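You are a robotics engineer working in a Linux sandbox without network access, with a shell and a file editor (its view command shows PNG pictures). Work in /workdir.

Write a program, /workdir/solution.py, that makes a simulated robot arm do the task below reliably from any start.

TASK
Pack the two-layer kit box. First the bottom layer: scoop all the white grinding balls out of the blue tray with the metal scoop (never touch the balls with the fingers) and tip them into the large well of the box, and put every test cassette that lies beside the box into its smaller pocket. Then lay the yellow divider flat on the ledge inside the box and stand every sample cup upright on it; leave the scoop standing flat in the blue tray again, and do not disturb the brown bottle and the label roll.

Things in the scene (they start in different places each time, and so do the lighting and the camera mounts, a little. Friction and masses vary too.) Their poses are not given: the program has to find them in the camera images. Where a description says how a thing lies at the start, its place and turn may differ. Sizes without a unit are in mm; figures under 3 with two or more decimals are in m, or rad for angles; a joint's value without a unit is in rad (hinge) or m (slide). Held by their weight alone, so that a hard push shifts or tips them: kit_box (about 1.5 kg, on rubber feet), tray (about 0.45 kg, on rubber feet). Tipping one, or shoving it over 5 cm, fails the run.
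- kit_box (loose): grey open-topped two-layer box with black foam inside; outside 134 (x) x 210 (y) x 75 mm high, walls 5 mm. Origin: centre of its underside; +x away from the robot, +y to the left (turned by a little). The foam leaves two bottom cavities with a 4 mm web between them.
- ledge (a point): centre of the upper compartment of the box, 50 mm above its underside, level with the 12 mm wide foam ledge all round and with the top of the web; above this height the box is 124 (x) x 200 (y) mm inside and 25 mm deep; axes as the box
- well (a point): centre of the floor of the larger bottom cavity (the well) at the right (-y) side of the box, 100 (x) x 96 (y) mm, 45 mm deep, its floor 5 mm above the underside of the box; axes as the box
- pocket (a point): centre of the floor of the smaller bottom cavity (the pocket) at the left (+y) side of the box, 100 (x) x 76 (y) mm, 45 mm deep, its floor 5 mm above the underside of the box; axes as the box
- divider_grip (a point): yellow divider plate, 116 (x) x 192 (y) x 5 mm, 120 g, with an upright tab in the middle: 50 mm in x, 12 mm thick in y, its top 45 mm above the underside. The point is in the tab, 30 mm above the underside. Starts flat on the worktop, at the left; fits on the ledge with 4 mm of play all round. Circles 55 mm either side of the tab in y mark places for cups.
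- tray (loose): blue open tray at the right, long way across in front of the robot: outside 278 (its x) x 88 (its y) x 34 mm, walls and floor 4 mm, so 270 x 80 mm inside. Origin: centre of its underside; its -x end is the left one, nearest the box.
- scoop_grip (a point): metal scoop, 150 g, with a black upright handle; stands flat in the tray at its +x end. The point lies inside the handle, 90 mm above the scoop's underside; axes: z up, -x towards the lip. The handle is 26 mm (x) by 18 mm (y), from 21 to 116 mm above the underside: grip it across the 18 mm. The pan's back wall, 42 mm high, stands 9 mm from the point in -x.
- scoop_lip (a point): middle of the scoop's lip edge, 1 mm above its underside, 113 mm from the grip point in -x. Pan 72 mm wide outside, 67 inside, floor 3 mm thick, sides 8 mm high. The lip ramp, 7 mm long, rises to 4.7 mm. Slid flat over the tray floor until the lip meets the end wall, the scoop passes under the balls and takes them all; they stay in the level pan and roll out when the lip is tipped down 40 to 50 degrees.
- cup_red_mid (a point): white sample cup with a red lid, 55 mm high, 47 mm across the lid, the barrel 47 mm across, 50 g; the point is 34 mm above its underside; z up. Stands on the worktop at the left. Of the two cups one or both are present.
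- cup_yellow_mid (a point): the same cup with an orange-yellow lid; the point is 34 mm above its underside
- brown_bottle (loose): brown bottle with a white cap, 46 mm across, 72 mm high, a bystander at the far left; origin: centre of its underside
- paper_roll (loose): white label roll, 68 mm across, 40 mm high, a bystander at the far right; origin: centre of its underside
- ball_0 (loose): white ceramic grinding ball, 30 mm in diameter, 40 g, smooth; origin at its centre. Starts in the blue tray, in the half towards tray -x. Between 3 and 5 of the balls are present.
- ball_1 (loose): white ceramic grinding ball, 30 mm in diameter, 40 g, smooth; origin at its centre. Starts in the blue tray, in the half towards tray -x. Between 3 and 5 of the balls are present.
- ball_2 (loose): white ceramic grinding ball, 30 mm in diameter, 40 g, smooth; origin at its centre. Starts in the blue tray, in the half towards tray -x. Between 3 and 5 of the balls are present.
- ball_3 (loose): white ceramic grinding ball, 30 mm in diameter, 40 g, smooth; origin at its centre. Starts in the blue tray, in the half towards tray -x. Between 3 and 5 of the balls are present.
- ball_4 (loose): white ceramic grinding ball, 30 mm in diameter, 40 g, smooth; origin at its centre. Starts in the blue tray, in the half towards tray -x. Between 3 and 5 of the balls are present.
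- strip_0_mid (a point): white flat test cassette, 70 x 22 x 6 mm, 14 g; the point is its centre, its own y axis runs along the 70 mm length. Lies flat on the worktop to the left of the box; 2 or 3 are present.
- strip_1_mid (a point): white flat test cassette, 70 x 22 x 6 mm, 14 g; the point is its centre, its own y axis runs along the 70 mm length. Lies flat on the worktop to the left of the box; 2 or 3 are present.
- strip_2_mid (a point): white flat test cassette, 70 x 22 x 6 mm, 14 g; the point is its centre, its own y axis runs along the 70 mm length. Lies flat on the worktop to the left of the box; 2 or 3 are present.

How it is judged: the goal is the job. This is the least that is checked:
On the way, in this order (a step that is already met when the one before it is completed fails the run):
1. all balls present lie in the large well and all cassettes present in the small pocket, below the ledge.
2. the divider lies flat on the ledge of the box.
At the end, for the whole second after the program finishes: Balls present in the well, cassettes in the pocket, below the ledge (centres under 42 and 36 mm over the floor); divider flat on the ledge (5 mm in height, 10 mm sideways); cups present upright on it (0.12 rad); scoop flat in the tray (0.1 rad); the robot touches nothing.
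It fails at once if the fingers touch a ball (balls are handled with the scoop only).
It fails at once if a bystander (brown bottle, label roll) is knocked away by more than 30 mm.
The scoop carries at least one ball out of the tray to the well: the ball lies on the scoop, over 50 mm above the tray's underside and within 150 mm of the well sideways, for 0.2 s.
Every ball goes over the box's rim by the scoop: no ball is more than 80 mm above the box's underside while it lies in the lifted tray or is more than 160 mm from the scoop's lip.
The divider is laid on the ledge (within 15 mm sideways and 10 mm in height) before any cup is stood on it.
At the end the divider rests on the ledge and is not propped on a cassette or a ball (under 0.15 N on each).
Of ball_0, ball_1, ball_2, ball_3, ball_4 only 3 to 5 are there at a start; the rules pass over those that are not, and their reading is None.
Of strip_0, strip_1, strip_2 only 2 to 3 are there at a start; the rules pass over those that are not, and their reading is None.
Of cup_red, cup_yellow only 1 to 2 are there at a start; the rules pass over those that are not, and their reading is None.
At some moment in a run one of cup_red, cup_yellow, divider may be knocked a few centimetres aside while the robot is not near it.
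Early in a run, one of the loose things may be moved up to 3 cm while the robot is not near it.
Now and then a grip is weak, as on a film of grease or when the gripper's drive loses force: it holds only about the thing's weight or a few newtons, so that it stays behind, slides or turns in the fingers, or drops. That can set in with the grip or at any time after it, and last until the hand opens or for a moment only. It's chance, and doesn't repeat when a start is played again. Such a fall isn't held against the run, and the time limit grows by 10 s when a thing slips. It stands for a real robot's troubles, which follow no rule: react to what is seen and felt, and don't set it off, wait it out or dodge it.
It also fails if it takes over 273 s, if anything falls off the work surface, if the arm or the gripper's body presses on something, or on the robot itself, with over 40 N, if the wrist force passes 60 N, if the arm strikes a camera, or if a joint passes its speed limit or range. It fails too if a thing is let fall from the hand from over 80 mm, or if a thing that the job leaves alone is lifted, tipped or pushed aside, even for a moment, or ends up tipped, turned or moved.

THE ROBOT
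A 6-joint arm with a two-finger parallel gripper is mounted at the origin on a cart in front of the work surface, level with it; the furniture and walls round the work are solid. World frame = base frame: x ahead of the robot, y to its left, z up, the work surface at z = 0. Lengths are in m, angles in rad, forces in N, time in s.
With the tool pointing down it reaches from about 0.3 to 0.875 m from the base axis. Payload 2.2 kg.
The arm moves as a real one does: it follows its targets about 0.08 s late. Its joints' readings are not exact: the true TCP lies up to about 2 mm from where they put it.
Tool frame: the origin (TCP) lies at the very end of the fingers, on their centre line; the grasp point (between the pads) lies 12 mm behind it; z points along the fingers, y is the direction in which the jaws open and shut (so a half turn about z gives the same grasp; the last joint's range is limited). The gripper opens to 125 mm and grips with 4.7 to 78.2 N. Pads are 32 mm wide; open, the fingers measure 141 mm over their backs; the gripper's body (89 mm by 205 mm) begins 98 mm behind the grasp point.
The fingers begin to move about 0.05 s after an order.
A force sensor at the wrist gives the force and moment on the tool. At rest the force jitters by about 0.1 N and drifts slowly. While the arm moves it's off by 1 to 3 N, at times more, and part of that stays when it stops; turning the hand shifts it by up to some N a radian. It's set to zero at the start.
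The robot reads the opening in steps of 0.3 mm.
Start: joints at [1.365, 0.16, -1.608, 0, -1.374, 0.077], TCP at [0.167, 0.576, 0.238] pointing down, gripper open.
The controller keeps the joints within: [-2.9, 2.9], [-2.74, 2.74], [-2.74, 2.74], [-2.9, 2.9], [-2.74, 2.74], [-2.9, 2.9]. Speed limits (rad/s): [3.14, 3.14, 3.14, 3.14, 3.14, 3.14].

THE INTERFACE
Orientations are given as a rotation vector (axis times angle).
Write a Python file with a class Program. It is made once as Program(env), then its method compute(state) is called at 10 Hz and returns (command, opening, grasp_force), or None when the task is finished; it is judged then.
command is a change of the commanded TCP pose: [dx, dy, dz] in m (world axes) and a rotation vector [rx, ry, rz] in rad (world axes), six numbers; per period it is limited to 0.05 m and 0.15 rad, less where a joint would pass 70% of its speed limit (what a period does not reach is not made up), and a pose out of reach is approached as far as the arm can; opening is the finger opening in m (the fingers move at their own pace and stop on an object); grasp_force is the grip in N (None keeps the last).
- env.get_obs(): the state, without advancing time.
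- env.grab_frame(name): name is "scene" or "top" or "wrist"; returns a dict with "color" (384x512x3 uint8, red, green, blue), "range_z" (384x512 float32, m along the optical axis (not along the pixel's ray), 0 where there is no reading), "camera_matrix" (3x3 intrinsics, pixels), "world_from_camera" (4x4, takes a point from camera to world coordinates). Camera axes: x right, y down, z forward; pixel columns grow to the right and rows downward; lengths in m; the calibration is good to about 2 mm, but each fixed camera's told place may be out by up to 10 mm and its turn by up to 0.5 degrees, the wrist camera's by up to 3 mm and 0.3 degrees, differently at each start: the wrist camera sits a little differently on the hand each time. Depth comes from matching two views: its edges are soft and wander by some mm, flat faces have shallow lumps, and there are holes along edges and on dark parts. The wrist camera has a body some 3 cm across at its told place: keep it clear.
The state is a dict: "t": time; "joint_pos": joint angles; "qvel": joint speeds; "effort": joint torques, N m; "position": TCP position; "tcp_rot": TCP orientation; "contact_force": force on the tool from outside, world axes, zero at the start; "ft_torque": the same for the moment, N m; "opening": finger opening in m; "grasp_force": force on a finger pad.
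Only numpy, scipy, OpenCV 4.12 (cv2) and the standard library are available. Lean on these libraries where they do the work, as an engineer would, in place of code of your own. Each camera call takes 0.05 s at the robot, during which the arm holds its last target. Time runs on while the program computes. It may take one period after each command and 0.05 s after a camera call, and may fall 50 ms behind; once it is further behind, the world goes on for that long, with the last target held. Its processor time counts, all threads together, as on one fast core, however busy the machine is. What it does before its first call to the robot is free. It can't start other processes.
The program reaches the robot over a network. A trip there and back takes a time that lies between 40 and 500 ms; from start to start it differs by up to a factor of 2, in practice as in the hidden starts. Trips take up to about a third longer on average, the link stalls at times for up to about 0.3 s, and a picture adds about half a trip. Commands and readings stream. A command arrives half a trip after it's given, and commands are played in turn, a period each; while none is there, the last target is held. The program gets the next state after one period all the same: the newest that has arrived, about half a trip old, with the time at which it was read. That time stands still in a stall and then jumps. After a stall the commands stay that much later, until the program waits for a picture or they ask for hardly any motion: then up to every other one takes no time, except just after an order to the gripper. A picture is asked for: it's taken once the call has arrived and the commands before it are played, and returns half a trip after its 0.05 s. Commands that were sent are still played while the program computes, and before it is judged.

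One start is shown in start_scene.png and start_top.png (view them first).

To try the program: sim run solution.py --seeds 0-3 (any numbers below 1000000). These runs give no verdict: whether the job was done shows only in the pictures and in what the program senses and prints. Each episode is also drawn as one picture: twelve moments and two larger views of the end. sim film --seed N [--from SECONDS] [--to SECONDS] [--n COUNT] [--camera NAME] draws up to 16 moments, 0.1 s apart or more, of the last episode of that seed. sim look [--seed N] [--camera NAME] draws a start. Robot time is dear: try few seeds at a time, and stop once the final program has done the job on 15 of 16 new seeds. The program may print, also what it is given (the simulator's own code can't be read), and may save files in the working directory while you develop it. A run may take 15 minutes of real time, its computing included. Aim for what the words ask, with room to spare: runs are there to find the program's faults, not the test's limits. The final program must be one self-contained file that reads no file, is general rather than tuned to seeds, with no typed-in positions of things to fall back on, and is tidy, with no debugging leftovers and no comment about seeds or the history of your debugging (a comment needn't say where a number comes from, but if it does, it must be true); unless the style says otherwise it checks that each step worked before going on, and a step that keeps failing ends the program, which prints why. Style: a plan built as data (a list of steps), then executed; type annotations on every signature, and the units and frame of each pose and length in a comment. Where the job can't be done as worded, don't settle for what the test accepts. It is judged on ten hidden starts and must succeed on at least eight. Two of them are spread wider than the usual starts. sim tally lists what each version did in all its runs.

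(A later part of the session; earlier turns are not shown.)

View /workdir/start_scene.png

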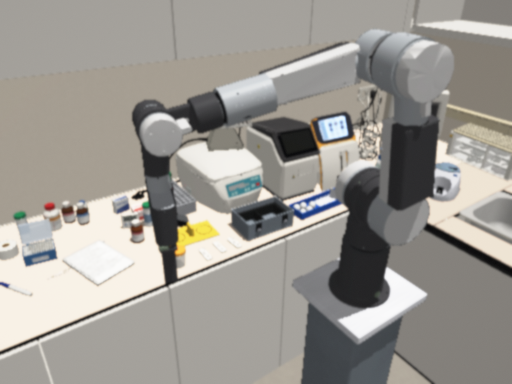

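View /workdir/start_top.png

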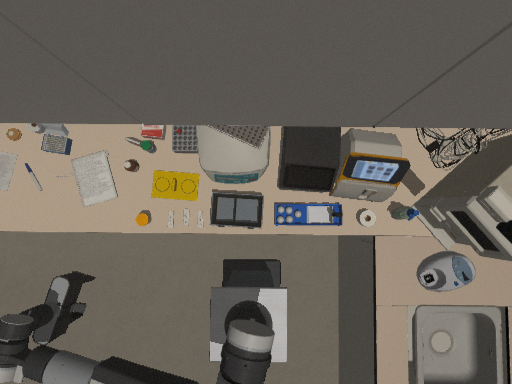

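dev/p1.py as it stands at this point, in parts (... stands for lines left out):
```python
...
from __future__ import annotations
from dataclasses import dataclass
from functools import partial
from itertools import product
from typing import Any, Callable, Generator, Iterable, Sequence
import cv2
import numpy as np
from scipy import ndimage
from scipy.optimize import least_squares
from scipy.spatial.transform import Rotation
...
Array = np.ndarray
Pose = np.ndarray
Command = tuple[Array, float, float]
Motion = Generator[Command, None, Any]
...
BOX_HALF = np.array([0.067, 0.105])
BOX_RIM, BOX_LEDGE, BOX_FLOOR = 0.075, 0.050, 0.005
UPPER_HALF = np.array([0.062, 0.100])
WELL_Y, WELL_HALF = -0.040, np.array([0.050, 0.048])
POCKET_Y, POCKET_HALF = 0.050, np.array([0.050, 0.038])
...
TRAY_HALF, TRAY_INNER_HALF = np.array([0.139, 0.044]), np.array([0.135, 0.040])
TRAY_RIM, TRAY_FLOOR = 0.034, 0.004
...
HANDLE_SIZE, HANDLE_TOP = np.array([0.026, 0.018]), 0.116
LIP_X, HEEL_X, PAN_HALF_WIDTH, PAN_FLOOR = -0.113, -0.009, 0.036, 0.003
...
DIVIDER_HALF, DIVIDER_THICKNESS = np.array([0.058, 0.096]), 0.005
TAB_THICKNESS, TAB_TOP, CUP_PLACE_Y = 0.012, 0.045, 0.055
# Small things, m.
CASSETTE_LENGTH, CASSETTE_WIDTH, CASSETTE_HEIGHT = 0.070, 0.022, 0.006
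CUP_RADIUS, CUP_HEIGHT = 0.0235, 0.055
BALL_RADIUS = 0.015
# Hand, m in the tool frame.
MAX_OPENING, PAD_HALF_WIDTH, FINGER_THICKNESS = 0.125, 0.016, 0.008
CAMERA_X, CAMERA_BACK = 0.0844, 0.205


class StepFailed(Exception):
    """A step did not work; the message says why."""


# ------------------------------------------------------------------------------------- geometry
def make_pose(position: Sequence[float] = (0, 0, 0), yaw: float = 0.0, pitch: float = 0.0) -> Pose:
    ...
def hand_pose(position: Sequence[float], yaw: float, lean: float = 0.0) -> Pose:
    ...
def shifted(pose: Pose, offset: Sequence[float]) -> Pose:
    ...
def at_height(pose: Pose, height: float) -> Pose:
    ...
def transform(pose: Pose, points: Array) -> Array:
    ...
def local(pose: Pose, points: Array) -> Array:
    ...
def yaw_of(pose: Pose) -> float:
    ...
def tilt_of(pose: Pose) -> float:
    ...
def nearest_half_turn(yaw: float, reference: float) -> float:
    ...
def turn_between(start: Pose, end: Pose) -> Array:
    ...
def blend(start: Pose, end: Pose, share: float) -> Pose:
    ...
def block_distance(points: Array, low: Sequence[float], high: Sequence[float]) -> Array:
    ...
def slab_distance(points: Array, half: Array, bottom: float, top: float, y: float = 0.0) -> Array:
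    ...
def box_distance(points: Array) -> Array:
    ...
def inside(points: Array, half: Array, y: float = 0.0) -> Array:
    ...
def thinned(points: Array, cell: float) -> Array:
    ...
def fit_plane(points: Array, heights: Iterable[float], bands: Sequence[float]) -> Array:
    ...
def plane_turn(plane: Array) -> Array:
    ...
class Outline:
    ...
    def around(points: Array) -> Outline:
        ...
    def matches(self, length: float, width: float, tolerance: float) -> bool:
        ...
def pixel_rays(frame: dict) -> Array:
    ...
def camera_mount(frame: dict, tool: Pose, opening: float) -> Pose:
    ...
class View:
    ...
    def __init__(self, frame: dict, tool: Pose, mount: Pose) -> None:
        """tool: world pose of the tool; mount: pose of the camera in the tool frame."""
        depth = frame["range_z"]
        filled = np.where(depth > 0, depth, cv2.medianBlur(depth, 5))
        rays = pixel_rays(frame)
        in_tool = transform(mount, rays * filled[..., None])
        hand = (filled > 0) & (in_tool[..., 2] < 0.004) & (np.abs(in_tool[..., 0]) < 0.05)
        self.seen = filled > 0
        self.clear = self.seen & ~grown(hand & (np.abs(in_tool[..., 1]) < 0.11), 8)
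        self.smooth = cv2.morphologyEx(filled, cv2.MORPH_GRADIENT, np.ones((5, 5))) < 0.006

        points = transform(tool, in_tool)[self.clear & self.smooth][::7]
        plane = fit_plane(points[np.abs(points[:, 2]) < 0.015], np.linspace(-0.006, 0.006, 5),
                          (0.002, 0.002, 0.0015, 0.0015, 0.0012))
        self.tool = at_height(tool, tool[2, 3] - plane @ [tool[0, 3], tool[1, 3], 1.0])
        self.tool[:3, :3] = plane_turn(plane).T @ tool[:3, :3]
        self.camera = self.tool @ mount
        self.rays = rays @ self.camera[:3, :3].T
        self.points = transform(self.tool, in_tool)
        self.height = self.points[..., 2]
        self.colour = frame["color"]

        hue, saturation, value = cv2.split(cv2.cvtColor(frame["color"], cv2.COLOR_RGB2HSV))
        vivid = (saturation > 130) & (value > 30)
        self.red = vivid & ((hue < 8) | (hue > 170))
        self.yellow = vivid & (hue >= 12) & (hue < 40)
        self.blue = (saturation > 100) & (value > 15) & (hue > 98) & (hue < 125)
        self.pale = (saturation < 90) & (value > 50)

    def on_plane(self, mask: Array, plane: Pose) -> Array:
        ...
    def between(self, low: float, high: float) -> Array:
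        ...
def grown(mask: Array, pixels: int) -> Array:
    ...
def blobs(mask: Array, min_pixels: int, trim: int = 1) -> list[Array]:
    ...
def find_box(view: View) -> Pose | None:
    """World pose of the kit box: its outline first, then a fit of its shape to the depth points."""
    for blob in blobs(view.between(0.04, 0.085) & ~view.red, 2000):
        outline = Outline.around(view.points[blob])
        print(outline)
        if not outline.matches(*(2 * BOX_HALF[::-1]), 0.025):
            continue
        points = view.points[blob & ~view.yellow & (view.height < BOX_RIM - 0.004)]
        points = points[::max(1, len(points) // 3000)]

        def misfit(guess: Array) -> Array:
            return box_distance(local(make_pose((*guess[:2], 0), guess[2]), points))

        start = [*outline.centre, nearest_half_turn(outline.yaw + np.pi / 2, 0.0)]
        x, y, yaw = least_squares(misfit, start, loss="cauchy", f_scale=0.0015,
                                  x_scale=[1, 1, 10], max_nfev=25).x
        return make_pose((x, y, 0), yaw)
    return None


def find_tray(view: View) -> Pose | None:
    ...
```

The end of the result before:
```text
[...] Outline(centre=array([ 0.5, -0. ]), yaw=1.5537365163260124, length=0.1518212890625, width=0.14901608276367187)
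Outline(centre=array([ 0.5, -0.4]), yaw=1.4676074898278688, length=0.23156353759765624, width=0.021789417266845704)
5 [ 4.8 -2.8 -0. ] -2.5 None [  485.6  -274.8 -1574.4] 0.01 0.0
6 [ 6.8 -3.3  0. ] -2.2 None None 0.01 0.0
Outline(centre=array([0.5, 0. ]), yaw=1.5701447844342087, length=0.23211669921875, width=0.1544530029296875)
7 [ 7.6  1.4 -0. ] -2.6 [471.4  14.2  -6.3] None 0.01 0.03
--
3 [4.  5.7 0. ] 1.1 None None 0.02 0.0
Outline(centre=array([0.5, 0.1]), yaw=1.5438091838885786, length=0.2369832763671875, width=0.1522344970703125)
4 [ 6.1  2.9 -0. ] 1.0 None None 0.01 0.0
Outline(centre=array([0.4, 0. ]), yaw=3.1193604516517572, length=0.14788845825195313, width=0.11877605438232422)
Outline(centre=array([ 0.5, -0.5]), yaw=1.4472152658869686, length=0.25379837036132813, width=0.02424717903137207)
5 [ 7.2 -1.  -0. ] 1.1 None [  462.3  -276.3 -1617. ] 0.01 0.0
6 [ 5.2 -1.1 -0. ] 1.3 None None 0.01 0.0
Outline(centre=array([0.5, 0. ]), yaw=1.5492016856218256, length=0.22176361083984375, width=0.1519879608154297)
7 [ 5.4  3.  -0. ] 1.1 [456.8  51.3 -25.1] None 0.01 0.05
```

```bash
cd /workdir; cat > dev/k.py <<'E'
import pickle,glob,numpy as np
from scipy.optimize import least_squares
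L=[s for fn in glob.glob('dev/d/s_*.pkl')[:1]+['dev/d/hand.pkl'] for s,_,_ in pickle.load(open(fn,'rb'))[1]]
q=np.array([s['joint_pos'] for s in L]);p=np.array([s['position'] for s in L])
r=p[:,0]*np.cos(q[:,0])+p[:,1]*np.sin(q[:,0]);t=-p[:,0]*np.sin(q[:,0])+p[:,1]*np.cos(q[:,0])
print(t.mean(),t.std())
a=q[:,1];b=q[:,1]-q[:,2]
A=np.c_[np.sin(a),np.sin(b),np.cos(b),np.ones(len(a))];c=np.linalg.lstsq(A,r,rcond=None);print(c[:2])
A=np.c_[np.cos(a),np.cos(b),np.sin(b),np.ones(len(a))];c=np.linalg.lstsq(A,p[:,2],rcond=None);print(c[:2])
E
python3 dev/k.py
```

```text
-0.046256747101457316 0.000641827359900148
(array([ 0.40182897,  0.54960212,  0.00059143, -0.00475888]), array([7.99955154e-05]))
(array([ 0.4025497 ,  0.54466312, -0.00336577, -0.04896455]), array([1.27282943e-06]))
```

```bash
cd /workdir; python3 - <<'E'
s=open('dev/p1.py').read()
s=s.replace("        print(outline)\n","")
s=s.replace("outline.matches(*(2 * BOX_HALF[::-1]), 0.025)","outline.matches(*(2 * BOX_HALF[::-1] + SOFT_EDGES), 0.028)")
s=s.replace("CAMERA_X, CAMERA_BACK = 0.0844, 0.205\n",'''GRASP_DEPTH = 0.012
CAMERA_X = 0.0844
HAND_BODY = ((-0.0445, -0.1025, -0.5), (0.0445, 0.1025, -0.110))  # opposite corners
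HAND_CAMERA = ((0.0, -0.02, -0.5), (0.105, 0.02, -0.185))  # opposite corners

PERIOD = 0.1  # s between commands
SOFT_EDGES = 0.018  # m by which blurred depth edges enlarge the outline of a tall thing
WANTED_CLEARANCE = 0.010  # m between the hand and anything it is not to touch
LOOK_HEIGHT = 0.16  # m, world z of the fingertips for a close look
CARRY_HEIGHT = 0.105  # m, world z of a carried thing's underside
TOUCH_FORCE, COLLISION_FORCE = 3.0, 25.0  # N
# Fingertip places (m, world frame) from which the camera covers the bench, left to right.
SURVEY_POINTS = ((0.475, 0.37, 0.31), (0.465, 0.04, 0.31), (0.445, -0.29, 0.31))
''')
s=s.replace('''        self.smooth = cv2.morphologyEx(filled, cv2.MORPH_GRADIENT, np.ones((5, 5))) < 0.006
''','''        relief = cv2.morphologyEx(cv2.medianBlur(filled, 3), cv2.MORPH_GRADIENT, np.ones((5, 5)))
        self.smooth = self.seen & (relief < 0.009)
''')
s=s.replace('''        self.tool = at_height(''','''        if np.abs(plane[:2]).max() > 0.02:  # too little worktop in sight to level by
            plane = np.zeros(3)
        self.tool = at_height(''')
s+='''

def find_scoop(view: View, tray: Pose) -> Pose | None:
    """World pose of the scoop standing in the tray, from the top of its handle."""
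    top = TRAY_FLOOR + HANDLE_TOP
    mask = view.between(top - 0.012, top + 0.008) & inside(local(tray, view.points), TRAY_HALF)
    for blob in blobs(cv2.morphologyEx(mask.astype(np.uint8), cv2.MORPH_CLOSE, np.ones((5, 5))), 60):
        outline = Outline.around(view.on_plane(blob, make_pose((0, 0, top))))
        if outline.matches(*HANDLE_SIZE, 0.012):
            return make_pose((*outline.centre, TRAY_FLOOR), yaw_of(tray))
    return None


def find_divider(view: View) -> Pose | None:
    """World pose of the divider, from the yellow outline of its plate."""
    plate = view.yellow & view.clear & view.smooth & (view.height < BOX_RIM + 0.015)
    for blob in blobs(grown(plate, 4), 4000):
        points = view.points[blob & plate][::5]
        plane = fit_plane(points, [np.median(points[:, 2])], (0.02, 0.01, 0.004, 0.002))
        face = make_pose((0, 0, plane[2]))
        face[:3, :3] = plane_turn(plane)
        on_face = plate & blob & (np.abs(local(face, view.points)[..., 2]) < 0.003)
        face_parts = blobs(view.yellow & grown(on_face, 5), 1500)
        if not face_parts:
            continue
        outline = Outline.around(view.on_plane(np.any(face_parts, axis=0), face))
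        if outline.matches(*(2 * DIVIDER_HALF[::-1]), 0.012):
            yaw = nearest_half_turn(outline.yaw + np.pi / 2, 0.0)
            return face @ make_pose((*outline.centre, -DIVIDER_THICKNESS), yaw)
    return None


def find_cups(view: View, base: float) -> list[Pose]:
    """World poses (origin on the underside) of the cups that stand at height base (m)."""
    level = view.between(base + CUP_HEIGHT - 0.009, base + CUP_HEIGHT + 0.009)
    cups = []
    for blob in blobs(view.red & level, 250, trim=2) + blobs(view.yellow & level, 250, trim=2):
        lid = float(np.percentile(view.height[blob], 70))
        top = blob & (view.height > lid - 0.005)
        outline = Outline.around(view.on_plane(top, make_pose((0, 0, lid))))
        if outline.matches(2 * CUP_RADIUS - 0.002, 2 * CUP_RADIUS - 0.002, 0.009):
            cups.append(make_pose((*outline.centre, lid - CUP_HEIGHT)))
    return cups


def find_cassettes(view: View, box: Pose) -> list[Pose]:
    """World poses (origin on the underside, x along the length) of cassettes not in the pocket."""
    in_box = local(box, view.points)
    proud = np.minimum(view.height, box_distance(in_box))
    packed = inside(in_box, POCKET_HALF + 0.004, POCKET_Y) & (view.height < BOX_LEDGE - 0.012)
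    mask = view.clear & view.smooth & ~packed & (proud > CASSETTE_HEIGHT / 2) & (view.height < 0.09)
    mask = cv2.morphologyEx((mask & view.pale).astype(np.uint8), cv2.MORPH_CLOSE, np.ones((3, 3)))
    cassettes = []
    for blob in blobs(mask, 250, trim=2):
        cropped = blob[:2].any() or blob[-2:].any() or blob[:, :2].any() or blob[:, -2:].any()
        points = view.points[blob & view.smooth]
        outline = Outline.around(points)
        if not cropped and 0.048 < outline.length < 0.082 and 0.012 < outline.width < 0.032:
            axis = np.linalg.eigh(np.cov(points[:, :2].T))[1][:, 1]
            bottom = max(0.0, float(np.median(points[:, 2])) - CASSETTE_HEIGHT)
            cassettes.append(make_pose((*points[:, :2].mean(axis=0), bottom), np.arctan2(*axis[::-1])))
    return cassettes


def find_balls(view: View, region: Array) -> Array:
    """World centres (m) of the balls whose tops lie in a region of the picture."""
    usable = view.clear & view.pale & view.smooth
    weight = cv2.GaussianBlur(usable.astype(np.float32), (0, 0), 2)
    height = cv2.GaussianBlur(np.where(usable, view.height, 0).astype(np.float32), (0, 0), 2)
    height = np.where(weight > 0.7, height / np.maximum(weight, 0.7), 0)
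    peaks = region & (height > 0.024) & (height == ndimage.maximum_filter(height, 11))
    centres: list[Array] = []
    for row, column in np.argwhere(peaks):
        window = np.s_[max(row - 25, 0):row + 26, max(column - 25, 0):column + 26]
        points = view.points[window][view.seen[window] & view.pale[window]]
        top = np.array([*view.points[row, column, :2], height[row, column]])
        cap = points[np.linalg.norm(points - top, axis=1) < 0.012]
        if len(cap) < 40 or np.linalg.eigvalsh(np.cov(cap[:, :2].T))[0] < 0.004 ** 2:
            continue
        fit = least_squares(lambda c: np.linalg.norm(cap - c, axis=1) - BALL_RADIUS,
                            top - (0, 0, BALL_RADIUS), max_nfev=8)
        flatness = np.linalg.eigvalsh(np.cov(cap.T))[0] ** 0.5
        roundness = np.sqrt(np.mean(fit.fun ** 2))
        if roundness < min(0.0012, flatness) and all(np.linalg.norm(fit.x - c) > 0.02 for c in centres):
            centres.append(fit.x)
    return np.reshape(centres, (-1, 3))


def pan_floor(view: View, scoop: Pose, balls: Array) -> Array:
    """World points (m) seen where the floor of the scoop's pan is expected, balls left out."""
    expected = view.on_plane(view.seen, scoop @ make_pose((0, 0, PAN_FLOOR)))
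    over_pan = inside(expected - ((LIP_X + HEEL_X) / 2, 0, 0), np.array([0.046, 0.028]))
    points = view.points[view.seen][over_pan & (view.clear & view.smooth & view.pale)[view.seen]]
    for centre in balls:
        points = points[np.linalg.norm(points - centre, axis=1) > BALL_RADIUS + 0.006]
    return points


def reseated(thing: Pose, face: Array, face_z: float, pivot: Array) -> Pose:
    """World pose of a held thing after it has turned about the pivot or slid in the fingers.

    face: world points (m) on its flat upper face, which lies face_z (m) above its origin.
    """
    if len(face) < 150:
        raise StepFailed("the thing in the hand is not where it was gripped")
    face, pivot = local(thing, face), local(thing, pivot)
    plane = fit_plane(face, [np.median(face[:, 2])], (0.04, 0.015, 0.006, 0.003, 0.002))
    moved = np.eye(4)
    moved[:3, :3] = plane_turn(plane)
    moved[:3, 3] = pivot - moved[:3, :3] @ pivot
    slide = local(moved, np.array([0.0, 0.0, plane[2]]))[2] - face_z
    return thing @ moved @ make_pose((0, 0, slide))


def nearest(things: Sequence[Pose], place: Pose, reach: float = np.inf) -> Pose | None:
    """The thing closest to a place, if any lies within reach (m)."""
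    near = [thing for thing in things if gap(thing, place) < reach]
    return min(near, key=partial(gap, place), default=None)


def gap(first: Pose, second: Pose) -> float:
    """Horizontal distance (m) between two poses."""
    return float(np.linalg.norm(first[:2, 3] - second[:2, 3]))


def required(thing: Pose | None, name: str) -> Pose:
    """The pose of a thing that has to have been found."""
    if thing is None:
        raise StepFailed(f"{name} is not in sight")
    return thing


# ------------------------------------------------------------------------------------ clearance


@dataclass
class Grasp:
    """A way to hold a thing."""

    tool: Pose  # world pose of the tool as the fingers close
    opening: float  # m, between the pads on the way in
    width: float  # m, between the pads when holding
    force: float  # N


def clearance(obstacles: Array, tools: Iterable[Pose], opening: float) -> float:
    """Least distance (m) from the hand, at any of the tool poses, to the obstacle points.

    The fingers are placed more exactly than the bulky parts and so count as 6 mm further off.
    """
    least = 0.05
    for tool in tools:
        points = local(tool, obstacles)
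        points = points[(np.abs(points[:, :2]) < 0.14).all(axis=1) & (points[:, 2] < 0.03)]
        if len(points):
            points[:, 1] = np.abs(points[:, 1])
            fingers = block_distance(points, (-PAD_HALF_WIDTH, 0, -0.5),
                                     (PAD_HALF_WIDTH, opening / 2 + FINGER_THICKNESS, 0))
            least = min(least, fingers.min() + 0.006, block_distance(points, *HAND_BODY).min(),
                        block_distance(points, *HAND_CAMERA).min())
    return least


def along(path: Sequence[Pose]) -> list[Pose]:
    """Poses about 15 mm or 0.15 rad apart along a path of straight legs."""
    poses = [path[0]]
    for start, end in zip(path, path[1:]):
        steps = max(np.linalg.norm(end[:3, 3] - start[:3, 3]) / 0.015,
                    np.linalg.norm(turn_between(start, end)) / 0.15)
        poses += [blend(start, end, share) for share in np.linspace(0, 1, int(steps) + 2)[1:]]
    return poses


def roomiest(options: Iterable[Any], room: Callable[[Any], float], purpose: str) -> Any:
    """The first option with the wanted clearance, or else the one with the most."""
    best, best_room = None, 0.002
    for option in options:
        option_room = room(option)
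        if option_room >= WANTED_CLEARANCE:
            return option
        if option_room > best_room:
            best, best_room = option, option_room
    if best is None:
        raise StepFailed(f"there is no room to {purpose}")
    return best


# --------------------------------------------------------------------------------------- motion


class Arm:
    """Motions as generators that yield one command per period."""

    def __init__(self, state: dict) -> None:
        self.state = state
        self.target = self.tool  # world pose the commands so far add up to
        self.opening = MAX_OPENING  # m, commanded
        self.force = 20.0  # N, commanded grip
        self.held: Grasp | None = None

    @property
    def tool(self) -> Pose:
        """World pose of the tool as last read."""
        pose = make_pose(self.state["position"])
        pose[:3, :3] = Rotation.from_rotvec(self.state["tcp_rot"]).as_matrix()
        return pose

    def step_to(self, pose: Pose) -> Motion:
        """One period; fails if the fingers have closed on the place of the thing they held."""
        command = np.r_[pose[:3, 3] - self.target[:3, 3], turn_between(self.target, pose)]
        self.target = pose
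        yield command, self.opening, self.force
        if self.held and self.state["opening"] < self.held.width - 0.006:
            self.held = None
            raise StepFailed("it slipped out of the fingers")

    def wait(self, periods: int) -> Motion:
        for _ in range(periods):
            yield from self.step_to(self.target)

    def settle(self) -> Motion:
        """Wait until the readings show the arm at rest at its target."""
        yield from self.wait(2)
        for _ in range(12):
            arrived = np.linalg.norm(self.state["position"] - self.target[:3, 3]) < 0.003
            if arrived and np.abs(self.state["qvel"]).max() < 0.02:
                return
            yield from self.wait(1)

    def rest(self) -> Motion:
        """Settle in free space and take out the drift between the commands and the readings."""
        yield from self.settle()
        if np.abs(self.state["qvel"]).max() < 0.02:
            self.target = blend(self.target, self.tool, 0.6)

    def follow(self, path: Sequence[Pose], speed: float = 0.3, turn_rate: float = 1.2) -> Motion:
        """Move through world poses (m/s, rad/s), with eased ends and slightly rounded corners."""
        start = self.target
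        knots = np.array([np.r_[pose[:3, 3], turn_between(start, pose)] for pose in [start, *path]])
        legs = np.diff(knots, axis=0)
        seconds = np.maximum(np.linalg.norm(legs[:, :3], axis=1) / speed,
                             np.linalg.norm(legs[:, 3:], axis=1) / turn_rate)
        times = np.r_[0, np.cumsum(seconds + 1e-6)]
        ticks = np.arange(0, times[-1] + 3 * PERIOD, PERIOD)
        track = np.column_stack([np.interp(ticks, times, column) for column in knots.T])
        track = ndimage.uniform_filter1d(track, 3, axis=0, mode="nearest", origin=1)
        free = self.state["contact_force"]
        for point in track[1:]:
            pose = make_pose(point[:3])
            pose[:3, :3] = Rotation.from_rotvec(point[3:]).as_matrix() @ start[:3, :3]
            yield from self.step_to(pose)
            load = self.state["contact_force"]
            if np.linalg.norm(load - free) > COLLISION_FORCE and np.linalg.norm(load) > COLLISION_FORCE:
                yield from self.back_away(load - free)
                raise StepFailed("the hand ran into something")

    def back_away(self, push: Array) -> Motion:
        """Return the target to where the arm was stopped and give way to the push (N, world)."""
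        goal = shifted(self.tool, 0.004 * push / np.linalg.norm(push))
        for pose in along([self.target, goal])[1:]:
            yield from self.step_to(pose)
        yield from self.settle()

    def feel(self, goal: Pose, speed: float = 0.015) -> Motion:
        """Creep towards a world pose; on contact stop, ease off the pressure and return True."""
        yield from self.settle()
        start, free, read_at = self.target, self.state["contact_force"], self.state["t"]
        way = goal[:3, 3] - start[:3, 3]
        distance = np.linalg.norm(way)
        shares = [*np.linspace(0, 1, int(distance / (speed * PERIOD)) + 2)[1:], 1, 1, 1, 1]
        while shares:
            fresh, read_at = self.state["t"] > read_at, self.state["t"]
            yield from self.step_to(blend(start, goal, shares.pop(0)) if fresh else self.target)
            if (free - self.state["contact_force"]) @ way / distance > TOUCH_FORCE:
                reached = (self.state["position"] - start[:3, 3]) @ way / distance ** 2
                yield from self.step_to(blend(start, goal, reached))
                yield from self.wait(2)
                return True
        return False

    def grip(self, grasp: Grasp) -> Motion:
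        """Close the fingers and confirm that they hold something of the expected width."""
        self.opening, self.force = 0.0, grasp.force
        yield from self.wait(3)
        for _ in range(15):
            before, read_at = self.state["opening"], self.state["t"]
            yield from self.wait(1)
            still = self.state["t"] > read_at and abs(self.state["opening"] - before) < 0.0005
            if still and before < grasp.opening - 0.003:
                break
        if abs(self.state["opening"] - grasp.width) > 0.005:
            found = self.state["opening"]
            yield from self.open(grasp.opening)
            raise StepFailed(f"the fingers closed to {found * 1000:.0f} mm")
        self.held = grasp

    def open(self, opening: float) -> Motion:
        """Let go, opening the fingers to a width (m)."""
        self.held, self.opening = None, opening
        for _ in range(15):
            yield from self.wait(1)
            if self.state["opening"] > opening - 0.002:
                return

    def rise(self, height: float) -> Motion:
        """Go straight up to at least a height (m, world z)."""
        if self.target[2, 3] < height:
            yield from self.follow([at_height(self.target, height)])


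# ------------------------------------------------------------------------------------- the job


class Packer:
    """The actions and checks of the job, and what is known of the bench (world poses)."""

    def __init__(self, env: Any, arm: Arm) -> None:
        self.env, self.arm = env, arm
        self.told_mount = np.eye(4)  # camera in the tool frame, as reported
        self.mount: Pose | None = None  # camera in the tool frame, corrected
        self.tall = np.zeros((0, 3))  # m, world points on things taller than the box
        self.box = self.tray = self.divider = np.eye(4)
        self.cassettes: list[Pose] = []  # still to be packed
        self.cups: list[Pose] = []  # still on the worktop
        self.stood: list[Pose] = []  # cups on the divider
        self.ball_count = self.cup_count = 0

    # Looking

    def picture(self) -> Motion:
        """Come to rest and return the wrist camera's view."""
        yield from self.arm.rest()
        frame = self.env.grab_frame("wrist")
        if self.mount is None:
            tool = self.arm.tool
            self.told_mount = np.linalg.inv(tool) @ frame["world_from_camera"]
            mount = camera_mount(frame, tool, self.arm.state["opening"])
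            self.mount = shifted(mount, (0, 0, tool[2, 3] - View(frame, tool, mount).tool[2, 3]))
        return View(frame, frame["world_from_camera"] @ np.linalg.inv(self.told_mount), self.mount)

    def look_at(self, thing: Pose, height: float = LOOK_HEIGHT, yaw: float = 0.0) -> Motion:
        """Return the view from straight above a thing, the fingertips at a height (m, world z)."""
        self.arm.opening = MAX_OPENING
        tool = hand_pose((*thing[:2, 3], height), yaw) @ make_pose((-CAMERA_X, 0, 0))
        yield from self.arm.follow(self.route(self.arm.target, tool))
        return (yield from self.picture())

    def sweep(self, points: Sequence[Sequence[float]]) -> Motion:
        """Return the views from some of the survey points."""
        self.arm.opening = MAX_OPENING
        views = []
        for point in points:
            yield from self.arm.follow(self.route(self.arm.target, hand_pose(point, 0.0)), speed=0.35)
            views.append((yield from self.picture()))
        return views

    def note_loose_things(self, views: Sequence[View]) -> None:
        """List the cassettes and cups still to be packed, nearest the box first."""
        def distinct(things: list[Pose]) -> list[Pose]:
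            kept = [thing for i, thing in enumerate(things) if nearest(things[:i], thing, 0.018) is None]
            return sorted(kept, key=partial(gap, self.box))

        self.cassettes = distinct([c for view in views for c in find_cassettes(view, self.box)])
        self.cups = distinct([cup for view in views for cup in find_cups(view, 0.0)])

    def survey(self) -> Motion:
        """Find everything roughly and map the tall things the hand has to stay clear of."""
        left, middle, right = views = yield from self.sweep(SURVEY_POINTS)
        self.box = required(find_box(middle), "the box")
        self.tray = required(find_tray(right), "the tray")
        self.divider = required(find_divider(left), "the divider")
        self.note_loose_things([left, middle])
        self.cup_count = len(self.cups)
        tall = np.vstack([view.points[view.between(BOX_RIM + 0.01, 0.45)] for view in views])
        handle = inside(local(self.tray, tall), TRAY_HALF + (0.08, -0.01)) & (tall[:, 2] < 0.135)
        self.tall = thinned(tall[~handle], 0.005)
        if not self.cassettes or not self.cups:
            raise StepFailed("no cassette or no cup is in sight")

    # Handling

    def route(self, start: Pose, goal: Pose, room: Callable[[list[Pose]], float] | None = None,
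              height: float = 0.0) -> list[Pose]:
        """Tool poses from start to goal: up, across (by a corner if need be), and down.

        height: least world z (m) of the crossing; room: clearance (m) of a list of tool poses.
        """
        height = max(height, start[2, 3], goal[2, 3])
        near_x = min(start[0, 3], goal[0, 3])
        options = []
        for extra in (0.0, 0.05, 0.1):
            up, over = at_height(start, height + extra), at_height(goal, height + extra)
            if start[2, 3] >= LOOK_HEIGHT - 0.02 and extra == 0:
                options.append([over, goal])
            options.append([up, over, goal])
            for back in (0.0, 0.04):
                options.append([up, *(shifted(p, (near_x - back - p[0, 3], 0, 0)) for p in (up, over)),
                                over, goal])
        room = room or partial(clearance, self.tall, opening=self.arm.opening)
        ends = room([start, goal])
        slack = max(0.0, WANTED_CLEARANCE + 0.01 - ends) - 0.009
        return roomiest(options, lambda path: room(along([start, *path])) + slack, "move the hand")

    def surroundings(self, view: View, thing: Pose, half: Array, top: float) -> Array:
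        """World points (m) near a thing, without those of the thing itself (half sizes, top in m)."""
        points = view.points[view.between(thing[2, 3] + 0.0045, 0.45)]
        relative = local(thing, points)
        own = inside(relative, half) & (relative[:, 2] < top)
        near = inside(relative, np.array([0.16, 0.16]))
        return np.vstack([self.tall, thinned(points[near & ~own], 0.003)])

    def approach(self, grasp: Grasp, stop_short: float = 0.0) -> Motion:
        """Bring the open fingers down to a grasp, or to stop_short (m) above it."""
        self.arm.opening = grasp.opening
        above = shifted(grasp.tool, (0, 0, 0.06))
        yield from self.arm.follow(self.route(self.arm.target, above))
        yield from self.arm.follow([shifted(grasp.tool, (0, 0, stop_short))], speed=0.12)
        yield from self.arm.settle()

    def lower(self, tool: Pose, opening: float, slack: float = 0.007) -> Motion:
        """Set the held thing down by touch and let go; tool: its expected world pose at contact.

        Fails, still holding it, if it is stopped more than slack (m) too high.
        """
        free = self.arm.state["contact_force"]
        yield from self.arm.follow([shifted(tool, (0, 0, slack + 0.003))], speed=0.08)
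        yield from self.arm.settle()
        if self.arm.state["contact_force"][2] - free[2] > 2 * TOUCH_FORCE:
            raise StepFailed("it was stopped before it was down")
        yield from self.arm.feel(shifted(tool, (0, 0, -0.004)))
        if self.arm.target[2, 3] > tool[2, 3] + slack:
            raise StepFailed("it was stopped before it was down")
        yield from self.arm.open(opening)

    def put_back(self) -> Motion:
        """Return the held thing to where it was taken from, feeling for the worktop early."""
        grasp = self.arm.held
        above = shifted(grasp.tool, (0, 0, 0.035))
        height = grasp.tool[2, 3] + CARRY_HEIGHT + 0.02
        yield from self.arm.follow(self.route(self.arm.target, above, height=height), speed=0.2)
        yield from self.arm.feel(shifted(grasp.tool, (0, 0, -0.002)), speed=0.02)
        yield from self.arm.open(grasp.opening)

    def recover(self) -> Motion:
        """After a failure: put down what is held and lift the empty hand clear."""
        try:
            if self.arm.held:
                yield from self.put_back()
        except StepFailed as failure:
            print(f"while putting it back: {failure}")
        if not self.arm.held:
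            yield from self.arm.rise(LOOK_HEIGHT)

    # Cassettes

    def cassette_grasp(self, view: View, cassette: Pose) -> Grasp:
        """Across the width; off centre if the hand needs room (the fingers then draw it in)."""
        obstacles = self.surroundings(view, cassette, np.array([0.041, 0.016]), 0.03)
        yaw = nearest_half_turn(yaw_of(cassette), 0.1)
        yaws = [a for a in (yaw, yaw - np.pi, yaw + np.pi) if -1.9 < a < 2.3]
        sideways = [(0, 0.044), (0, 0.034), *product((0.015, -0.015), [0.066]),
                    *product((0.035, -0.035), [0.106])]
        options = [Grasp(hand_pose(cassette[:3, 3], a) @ make_pose((x, y, -0.001)), opening,
                         CASSETTE_WIDTH, 20.0)
                   for (y, opening), x, a in product(sideways, (0, 0.015, -0.015), yaws)]
        return roomiest(options, lambda g: clearance(obstacles, [g.tool], g.opening), "grip a cassette")

    def pack_cassette(self, rough: Pose) -> Motion:
        """Pick up the cassette near a world pose and lay it on the pile in the pocket."""
        view = yield from self.look_at(rough, max(0.14, rough[2, 3] + 0.11))
        cassette = required(nearest(find_cassettes(view, self.box), rough, 0.06), "the cassette")
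        grasp = self.cassette_grasp(view, cassette)
        yield from self.approach(grasp, stop_short=0.005)
        if (yield from self.arm.feel(shifted(grasp.tool, (0, 0, -0.006)))):
            yield from self.arm.follow([shifted(self.arm.target, (0, 0, 0.0008))])
        yield from self.arm.grip(grasp)

        # The jaws centre it sideways; along its length it stays where it lay.
        overhang = local(grasp.tool, cassette[:3, 3])[0]
        hover = self.box @ hand_pose((-overhang, POCKET_Y, 0.135), 0.0)
        yield from self.arm.follow(self.route(self.arm.target, hover), speed=0.25)
        view = yield from self.picture()
        self.box = required(find_box(view), "the box")
        floor = inside(local(self.box, view.points), POCKET_HALF - 0.012, POCKET_Y)
        heights = view.height[floor & view.clear & view.smooth & (view.height < BOX_LEDGE)]
        pile = max(BOX_FLOOR, np.percentile(heights, 93)) if len(heights) else BOX_LEDGE / 2
        place = self.box @ hand_pose((-overhang, POCKET_Y, pile), 0.0)
        yield from self.arm.follow([at_height(place, BOX_RIM + 0.02), at_height(place, 0.045)], speed=0.2)
        yield from self.lower(place, CASSETTE_WIDTH + 0.014, slack=0.009)
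        yield from self.arm.rise(0.14)

    def pack_cassettes(self) -> Motion:
        while self.cassettes:
            yield from self.pack_cassette(self.cassettes.pop(0))

    def cassettes_packed(self) -> Motion:
        """Check: no cassette is left on the bench or in the box outside the pocket."""
        left, = yield from self.sweep(SURVEY_POINTS[:1])
        view = yield from self.look_at(self.box, 0.18)
        self.box = required(find_box(view), "the box")
        self.note_loose_things([view, left])
        return not self.cassettes

    # Balls

    def look_at_tray(self) -> Motion:
        """Return the world pose of the scoop and the world centres of the balls in the tray."""
        view = yield from self.look_at(self.tray, 0.2)
        self.tray = required(find_tray(view), "the tray")
        scoop = required(find_scoop(view, self.tray), "the scoop's handle")
        balls = find_balls(view, inside(local(self.tray, view.points), TRAY_INNER_HALF))
        seen = reseated(scoop, pan_floor(view, scoop, balls), PAN_FLOOR, scoop[:3, 3])
        if not len(balls) and tilt_of(seen) > 0.06:
            raise StepFailed("the scoop does not stand flat in the tray")
        return scoop, balls

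    def scoop_in_tray(self, x: float, lift: float = 0.0, lip_up: float = 0.0) -> Pose:
        """World pose of the scoop on the tray's centre line (m, tray frame), tipped on its heel."""
        heel = make_pose((x + HEEL_X, 0, TRAY_FLOOR + lift), pitch=lip_up)
        return self.tray @ heel @ make_pose((-HEEL_X, 0, 0))

    def scoop_over_well(self, lip_down: float, height: float | None = None) -> Pose:
        """World pose of the scoop with its lip over the well, tipped by lip_down (rad).

        Unless the lip's height (m) is given, the underside passes just above the box's rim.
        """
        reach = 0.040  # m from the inside of the box's right wall to the lip
        if height is None:
            height = BOX_RIM + 0.007 / np.cos(lip_down) - reach * np.tan(lip_down)
        lip = make_pose((0, reach - UPPER_HALF[1], height), -np.pi / 2, -lip_down)
        return self.box @ lip @ make_pose((-LIP_X, 0, 0))

    def scoop_paths(self) -> dict[str, list[Pose]]:
        """World poses of the scoop for each stage of the round trip."""
        end, home = -TRAY_INNER_HALF[0] - LIP_X, TRAY_INNER_HALF[0] - 0.028
        cradle, high = 0.16, BOX_RIM + 0.012
        return {
            "slide": [self.scoop_in_tray(end + 0.006, 0.0004), self.scoop_in_tray(end - 0.002, 0.0004)],
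            "cradle": [self.scoop_in_tray(end + 0.004, 0.008, cradle)],
            "carry": [self.scoop_in_tray(end + 0.004, high, cradle),
                      self.scoop_over_well(-cradle, high + 0.02)],
            "pour": [self.scoop_over_well(0.0), self.scoop_over_well(0.2), self.scoop_over_well(0.45)],
            "drain": [self.scoop_over_well(0.65), self.scoop_over_well(0.8)],
            "return": [self.scoop_over_well(0.45, high), self.scoop_over_well(0.0, high + 0.02),
                       self.scoop_in_tray(end, high + 0.015), self.scoop_in_tray(home, 0.07)],
            "home": [self.scoop_in_tray(home)],
        }

    def scoop_grasp(self, scoop: Pose) -> Grasp:
        """Across the handle's 18 mm, unless the hand's wide side would then meet the instruments
        behind the tray; in that case across its 26 mm, the hand's narrow side towards them."""
        ways = [(np.pi, 0.0, z, HANDLE_SIZE[1]) for z in (0.086, 0.096)]
        ways += [(np.pi / 2, lean, 0.08, HANDLE_SIZE[0]) for lean in (0.0, 0.15, 0.3)]
        options = [Grasp(scoop @ hand_pose((0, 0, z), yaw, lean) @ make_pose((0, 0, GRASP_DEPTH)),
                         width + 0.024, width, 75.0) for yaw, lean, z, width in ways]
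        trip = along([scoop, *(pose for path in self.scoop_paths().values() for pose in path)])

        def room(grasp: Grasp) -> float:
            in_scoop = np.linalg.inv(scoop) @ grasp.tool
            return clearance(self.tall, [pose @ in_scoop for pose in trip], grasp.opening)

        return roomiest(options, room, "work the scoop")

    def pour_balls(self) -> Motion:
        """One round trip of the scoop: under the balls, to the well, and back into the tray."""
        scoop, balls = yield from self.look_at_tray()
        self.ball_count = max(self.ball_count, len(balls))
        if not len(balls):
            return
        view = yield from self.look_at(scoop, 0.17)
        scoop = required(find_scoop(view, self.tray), "the scoop's handle")
        grasp = self.scoop_grasp(scoop)
        in_scoop = np.linalg.inv(scoop) @ grasp.tool  # tool in the scoop frame
        paths = {name: [pose @ in_scoop for pose in path] for name, path in self.scoop_paths().items()}
        yield from self.approach(grasp)
        yield from self.arm.grip(grasp)
        try:
            centred = self.scoop_in_tray(local(self.tray, scoop[:3, 3])[0] - 0.01, 0.0004) @ in_scoop
            yield from self.arm.follow([centred, paths["slide"][0]], speed=0.05)
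            yield from self.arm.feel(paths["slide"][1], speed=0.01)
            yield from self.arm.follow(paths["cradle"], speed=0.04, turn_rate=0.25)
            yield from self.check_load(in_scoop)
        except StepFailed:
            yield from self.set_scoop_down_here(in_scoop)
            raise
        yield from self.arm.follow(paths["carry"], speed=0.13)
        yield from self.arm.follow(paths["pour"], speed=0.1, turn_rate=0.25)
        yield from self.arm.follow(paths["drain"], speed=0.1, turn_rate=0.4)
        yield from self.arm.wait(8)
        yield from self.arm.follow(paths["return"], speed=0.2, turn_rate=0.7)
        yield from self.set_scoop_home(in_scoop)

    def check_load(self, in_scoop: Pose) -> Motion:
        """Fail unless the scoop has come up with the hand and has balls on it."""
        view = yield from self.picture()
        scoop = view.tool @ np.linalg.inv(in_scoop)
        balls = find_balls(view, inside(local(self.tray, view.points), TRAY_INNER_HALF))
        floor = local(scoop, pan_floor(view, scoop, balls))
        sag = PAN_FLOOR - np.median(floor[:, 2]) if len(floor) > 40 else np.inf
        if sag > 0.005:
            raise StepFailed("the scoop slipped in the fingers")
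        if not (local(scoop, balls)[:, 0] > LIP_X).any():
            raise StepFailed("the scoop came up empty")

    def set_scoop_down_here(self, in_scoop: Pose) -> Motion:
        """Stand the scoop level in the tray, a little back from where it is, and let go."""
        if self.arm.held:
            opening = self.arm.held.opening
            x = local(self.tray, (self.arm.target @ np.linalg.inv(in_scoop))[:3, 3])[0]
            yield from self.arm.follow([self.scoop_in_tray(x + 0.002, 0.001) @ in_scoop],
                                       speed=0.02, turn_rate=0.15)
            yield from self.arm.open(opening)

    def set_scoop_home(self, in_scoop: Pose) -> Motion:
        """From above the tray's far end: see how the scoop sits in the hand and stand it there."""
        view = yield from self.picture()
        expected = view.tool @ np.linalg.inv(in_scoop)
        pivot = transform(view.tool, np.array([0.0, 0.0, -GRASP_DEPTH]))
        seen = reseated(expected, pan_floor(view, expected, np.zeros((0, 3))), PAN_FLOOR, pivot)
        if np.abs(local(seen, transform(expected, np.array([[LIP_X, 0, 0], [0, 0, 0]])))[:, 2]).max() > 0.005:
            in_scoop = np.linalg.inv(seen) @ view.tool
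        home = self.scoop_paths()["home"][0] @ in_scoop
        yield from self.arm.follow([shifted(home, (0, 0, 0.05))], speed=0.1, turn_rate=0.5)
        yield from self.lower(home, self.arm.held.opening)
        yield from self.arm.rise(LOOK_HEIGHT)

    def balls_packed(self) -> Motion:
        """Check: the scoop stands in the emptied tray and every ball lies low in the well."""
        _, left_over = yield from self.look_at_tray()
        if len(left_over):
            return False
        view = yield from self.look_at(self.box, 0.18)
        self.box = required(find_box(view), "the box")
        in_box = local(self.box, view.points)
        balls = find_balls(view, inside(in_box, WELL_HALF, WELL_Y))
        low = int((balls[:, 2] < BOX_LEDGE - BALL_RADIUS).sum())
        if low < max(self.ball_count, 1):
            raise StepFailed(f"the tray is empty but {low} of {self.ball_count} balls lie in the well")
        return True

    # Divider

    def lay_divider(self) -> Motion:
        view = yield from self.look_at(self.divider, 0.21)
        if (divider := find_divider(view)) is None:
            divider = yield from self.search_divider()
            view = yield from self.look_at(divider, 0.21 + divider[2, 3])
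        self.divider = divider = required(find_divider(view), "the divider")
        obstacles = self.surroundings(view, divider, DIVIDER_HALF + 0.005, TAB_TOP + 0.008)
        ledge = self.box @ make_pose((0, 0, BOX_LEDGE))
        options = [Grasp(divider @ hand_pose((0, 0, 0.026), 0.0, lean) @ make_pose((0, 0, GRASP_DEPTH)),
                         0.04, TAB_THICKNESS, 60.0) for lean in (0.0, 0.17, 0.33)]
        grasp = roomiest(options, lambda g: clearance(obstacles, [g.tool], g.opening), "grip the divider")
        in_divider = np.linalg.inv(divider) @ grasp.tool  # tool in the divider frame

        def room(points: Array, tools: list[Pose]) -> float:
            plates = [local(tool @ np.linalg.inv(in_divider), points) for tool in tools]
            return min(clearance(points, tools, TAB_THICKNESS),
                       *(slab_distance(plate, DIVIDER_HALF, 0, DIVIDER_THICKNESS).min() for plate in plates))

        # Its corner may lie under an overhang, so it can be drawn aside as it comes up.
        raised = obstacles[obstacles[:, 2] > divider[2, 3] + 0.02]
        lifts = [[shifted(grasp.tool, (x, y, z)) for z in (0.03, CARRY_HEIGHT - min(divider[2, 3], 0.06))]
                 for x, y in ((0, 0), (-0.02, 0), (0, 0.02), (-0.02, 0.02), (-0.04, 0.02), (-0.02, 0.04))]
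        lift = roomiest(lifts, lambda path: room(raised, along(path)), "lift the divider")
        hover = at_height(ledge, CARRY_HEIGHT) @ in_divider
        crossing = self.route(lift[-1], hover, partial(room, self.tall))

        yield from self.approach(grasp)
        yield from self.arm.grip(grasp)
        yield from self.arm.follow(lift, speed=0.15)
        yield from self.arm.follow(crossing, speed=0.22, turn_rate=0.8)
        view = yield from self.picture()
        expected = view.tool @ np.linalg.inv(in_divider)
        face = view.points[view.yellow & view.smooth & view.clear][::5]
        face = face[inside(local(expected, face), DIVIDER_HALF)]
        pivot = transform(view.tool, np.array([0.0, 0.0, -GRASP_DEPTH]))
        seen = reseated(expected, face, DIVIDER_THICKNESS, pivot)
        if tilt_of(np.linalg.inv(expected) @ seen) > 0.03 or abs(seen[2, 3] - expected[2, 3]) > 0.004:
            in_divider = np.linalg.inv(seen) @ view.tool
        self.divider = ledge
        yield from self.arm.follow([at_height(ledge, BOX_RIM + 0.008) @ in_divider], speed=0.1)
        yield from self.arm.settle()
        yield from self.lower(ledge @ in_divider, 0.035)
        yield from self.arm.rise(LOOK_HEIGHT)

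    def search_divider(self) -> Motion:
        """Return the divider's world pose as seen from the survey points."""
        for point in SURVEY_POINTS[:2]:
            view, = yield from self.sweep([point])
            if (divider := find_divider(view)) is not None:
                return divider
        raise StepFailed("the divider is not in sight")

    def divider_laid(self) -> Motion:
        """Check: the divider lies flat on the ledge."""
        view = yield from self.look_at(self.box, 0.18)
        if (divider := find_divider(view)) is None:
            return False
        self.divider = divider
        return gap(divider, self.box) < 0.009 and abs(divider[2, 3] - BOX_LEDGE) < 0.004 and tilt_of(divider) < 0.03

    # Cups

    def stand_cup(self, rough: Pose, place: Pose) -> Motion:
        """Pick up the cup near a world pose and stand it at another (origin on its underside)."""
        view = yield from self.look_at(rough)
        cup = required(nearest(find_cups(view, rough[2, 3]), rough, 0.09), "the cup")
        obstacles = self.surroundings(view, cup, np.full(2, CUP_RADIUS + 0.006), CUP_HEIGHT + 0.008)
        options = [Grasp(hand_pose(cup[:3, 3] + (0, 0, 0.016), yaw), opening, 2 * CUP_RADIUS, 25.0)
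                   for opening, yaw in product((0.075, 0.06), (0, 0.5, -0.5, 1.0, -1.0, 1.57))]
        grasp = roomiest(options, lambda g: clearance(obstacles, [g.tool], g.opening), "grip a cup")
        yield from self.approach(grasp)
        yield from self.arm.grip(grasp)

        in_cup = hand_pose((0, 0, 0.016), 0.0)  # tool in the cup frame
        hover = at_height(place, BOX_LEDGE + TAB_TOP + 0.025) @ in_cup
        yield from self.arm.follow(self.route(self.arm.target, hover), speed=0.22)
        view = yield from self.picture()
        expected = view.tool @ np.linalg.inv(in_cup)
        face = view.points[(view.red | view.yellow) & view.smooth]
        relative = local(expected, face)
        face = face[inside(relative, np.full(2, 0.04)) & (relative[:, 2] > 0.005)]
        pivot = transform(view.tool, np.array([0.0, 0.0, -GRASP_DEPTH]))
        seen = reseated(expected, face, CUP_HEIGHT, pivot)
        if tilt_of(seen) > 0.08 or abs(seen[2, 3] - expected[2, 3]) > 0.004:
            in_cup = np.linalg.inv(seen) @ view.tool
        yield from self.arm.follow([shifted(place, (0, 0, 0.05)) @ in_cup], speed=0.15)
        yield from self.lower(place @ in_cup, 2 * CUP_RADIUS + 0.013, slack=0.012)
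        yield from self.arm.rise(LOOK_HEIGHT)
        self.stood.append(place)

    def stand_cups(self) -> Motion:
        """Fill the marked circles, the one further from the waiting cups first."""
        circles = [self.divider @ make_pose((0, y, DIVIDER_THICKNESS)) for y in (-CUP_PLACE_Y, CUP_PLACE_Y)]
        while self.cups:
            free = [circle for circle in circles if nearest(self.stood, circle, 0.05) is None]
            if not free:
                raise StepFailed("there is no free place on the divider")
            place = free[0] if len(self.cups) > 1 else free[-1]
            yield from self.stand_cup(self.cups.pop(0), make_pose(place[:3, 3], yaw_of(place)))

    def cups_stood(self) -> Motion:
        """Check: every cup stands on the divider; if not, look for the missing ones."""
        view = yield from self.look_at(self.box, 0.2)
        self.stood = find_cups(view, BOX_LEDGE + DIVIDER_THICKNESS)
        if len(self.stood) >= self.cup_count:
            return True
        self.note_loose_things([view, *(yield from self.sweep(SURVEY_POINTS[:1]))])
        return False


@dataclass
class Step:
    """One stage of the plan: act, then check; repeated until the check passes or tries run out."""

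    name: str
    act: Callable[[], Motion]
    check: Callable[[], Motion] | None
    tries: int


class Program:
    """Builds the plan and runs it, one command per call."""

    def __init__(self, env: Any) -> None:
        self.arm = Arm(env.get_obs())
        self.packer = packer = Packer(env, self.arm)
        self.plan = [
            Step("survey the bench", packer.survey, None, 2),
            Step("put the cassettes into the pocket", packer.pack_cassettes, packer.cassettes_packed, 5),
            Step("scoop the balls into the well", packer.pour_balls, packer.balls_packed, 4),
            Step("lay the divider on the ledge", packer.lay_divider, packer.divider_laid, 4),
            Step("stand the cups on the divider", packer.stand_cups, packer.cups_stood, 4),
        ]
        self.commands = self.execute()

    def compute(self, state: dict) -> Command | None:
        self.arm.state = state
        return next(self.commands, None)

    def execute(self) -> Motion:
        for step in self.plan:
            for _ in range(step.tries):
                try:
                    if (yield from self.attempt(step)):
                        break
                    reason = "its check did not pass"
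                except StepFailed as failure:
                    reason = str(failure)
                self.report(f"{step.name}: {reason}")
            else:
                self.report(f"giving up after {step.tries} tries to {step.name}: {reason}")
                return
            self.report(f"done: {step.name}")

    def attempt(self, step: Step) -> Motion:
        """Act, recover if that goes wrong, and return what the check then finds."""
        try:
            yield from step.act()
        except StepFailed as failure:
            yield from self.packer.recover()
            if step.check is None or self.arm.held:
                raise
            self.report(f"{step.name}: {failure}")
        return step.check is None or (yield from step.check())

    def report(self, message: str) -> None:
        print(f"{self.arm.state['t']:6.1f} s  {message}")
'''
open('solution.py','w').write(s)
E
cat > dev/dbg.py <<'E'
import sys,os,pickle,zlib; sys.path.insert(0,'/workdir')
import numpy as np, solution as S, traceback
np.set_printoptions(precision=1,suppress=True,linewidth=200)
def f(p):
    if p is None: return None
    if isinstance(p,list): return [f(q) for q in p]
    if p.shape==(4,4): return '(%.1f %.1f %.1f y%.1f t%.1f)'%(*p[:3,3]*1e3,np.degrees(S.yaw_of(p)),np.degrees(min(S.tilt_of(p),np.pi-S.tilt_of(p))))
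    return str(len(p))+str((p*1e3).round().astype(int).tolist())
V=os.path.exists('/workdir/dev/verbose')
LOG=[];CUR={}
def say(*a):
    s=' '.join(map(str,('%.1f'%CUR['p'].arm.state['t'],)+a));LOG.append(s)
    if V:print('   ',s)
def wrap(n):
    g=getattr(S,n)
    def w(*a,**k):
        r=g(*a,**k); say(n,f(r), ('from '+f(a[0]) if n=='reseated' else '')); return r
    setattr(S,n,w)
for n in dir(S):
    if n.startswith('find_') or n=='reseated':wrap(n)
_r=S.roomiest
def roomiest(o,room,purpose):
    o=list(o);vals=[]
    def rr(x): v=room(x);vals.append(round(v*1e3));return v
    try: return _r(o,rr,purpose)
    finally:
        if purpose!='move the hand' or len(vals)>1: say(purpose,vals)
S.roomiest=roomiest
_f=S.Arm.feel
def feel(s,goal,**k):
    r=yield from _f(s,goal,**k); say('feel',r,'left',(goal[:3,3]-s.target[:3,3])*1e3); return r
S.Arm.feel=feel
class Env:
    def __init__(s,e): s.e=e;s.fr=[]
    def get_obs(s): return s.e.get_obs()
    def grab_frame(s,n):
        x=s.e.grab_frame(n); s.fr.append((CUR['p'].arm.state['t'],x)); say('pic',len(s.fr)-1); return x
class Program(S.Program):
    def __init__(s,env):
        s.env=Env(env);CUR['p']=s;s.log=[];LOG.clear();super().__init__(s.env)
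    def report(s,m): LOG.append(m);super().report(m)
    def compute(s,st):
        try: r=super().compute(st)
        except Exception: traceback.print_exc(file=sys.stdout); r=None
        s.log.append((st,s.arm.target,s.arm.held.width if s.arm.held else 0))
        if r is None:
            n=os.urandom(2).hex();print('log',n,[l for l in LOG if 'work the scoop' in l])
            H=[(x[0]['t'],x[0]['grasp_force']) for x in s.log if x[2] and x[0]['grasp_force']<12]
            if H:print('weak force',len(H),[round(h[0],1) for h in H[::5]])
            pickle.dump(dict(fr=s.env.fr,log=s.log,txt=LOG,mount=s.packer.mount,told=s.packer.told_mount,tall=s.packer.tall),open('/workdir/dev/d/r_%s.pkl'%n,'wb'))
        return r
E
touch dev/verbose; sim run dev/dbg.py --seeds 4
```

```text
seed 4: ran (12.92 s, 0.45 s of it while the program computed)
  peaks (forces smoothed over 0.04 s; joint_speed as a share of its limit): {'wrist_N': 7.04, 'joint_speed': 0.25}
  printed:
        1.6 pic 0
        3.3 pic 1
        5.1 pic 2
        5.1 find_box (461.2 45.4 0.0 y-3.6 t0.0) 
        5.1 find_tray (453.0 -289.7 0.0 y-91.4 t0.0) 
        5.1 find_divider (607.5 318.8 0.1 y8.7 t0.1) 
        5.1 find_cassettes ['(451.4 300.4 0.0 y172.5 t0.0)', '(430.8 214.1 0.0 y176.5 t0.0)'] 
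        5.1 find_cassettes ['(444.1 300.4 0.0 y172.8 t0.0)', '(421.0 213.4 0.0 y177.8 t0.0)'] 
        5.1 find_cups [] 
        5.1 find_cups [] 
       5.1 s  survey the bench: no cassette or no cup is in sight
        7.9 pic 3
        9.6 pic 4
        11.2 pic 5
        11.2 find_box (452.0 61.9 0.0 y-3.3 t0.0) 
        11.2 find_tray (453.0 -289.8 0.0 y-91.5 t0.0) 
        11.2 find_divider (607.4 318.9 0.0 y8.8 t0.1) 
        11.2 find_cassettes ['(450.3 300.8 0.0 y172.7 t0.0)', '(431.7 213.4 0.0 y176.6 t0.0)'] 
        11.2 find_cassettes ['(442.9 300.4 0.0 y171.8 t0.0)', '(422.5 213.8 0.0 y174.6 t0.0)'] 
        11.2 find_cups [] 
        11.2 find_cups [] 
      11.2 s  survey the bench: no cassette or no cup is in sight
      11.2 s  giving up after 2 tries to survey the bench: no cassette or no cup is in sight
    log bc61 []
seed 4 drawn, picture: /workdir/pics/film_10_4.png
1 run
```

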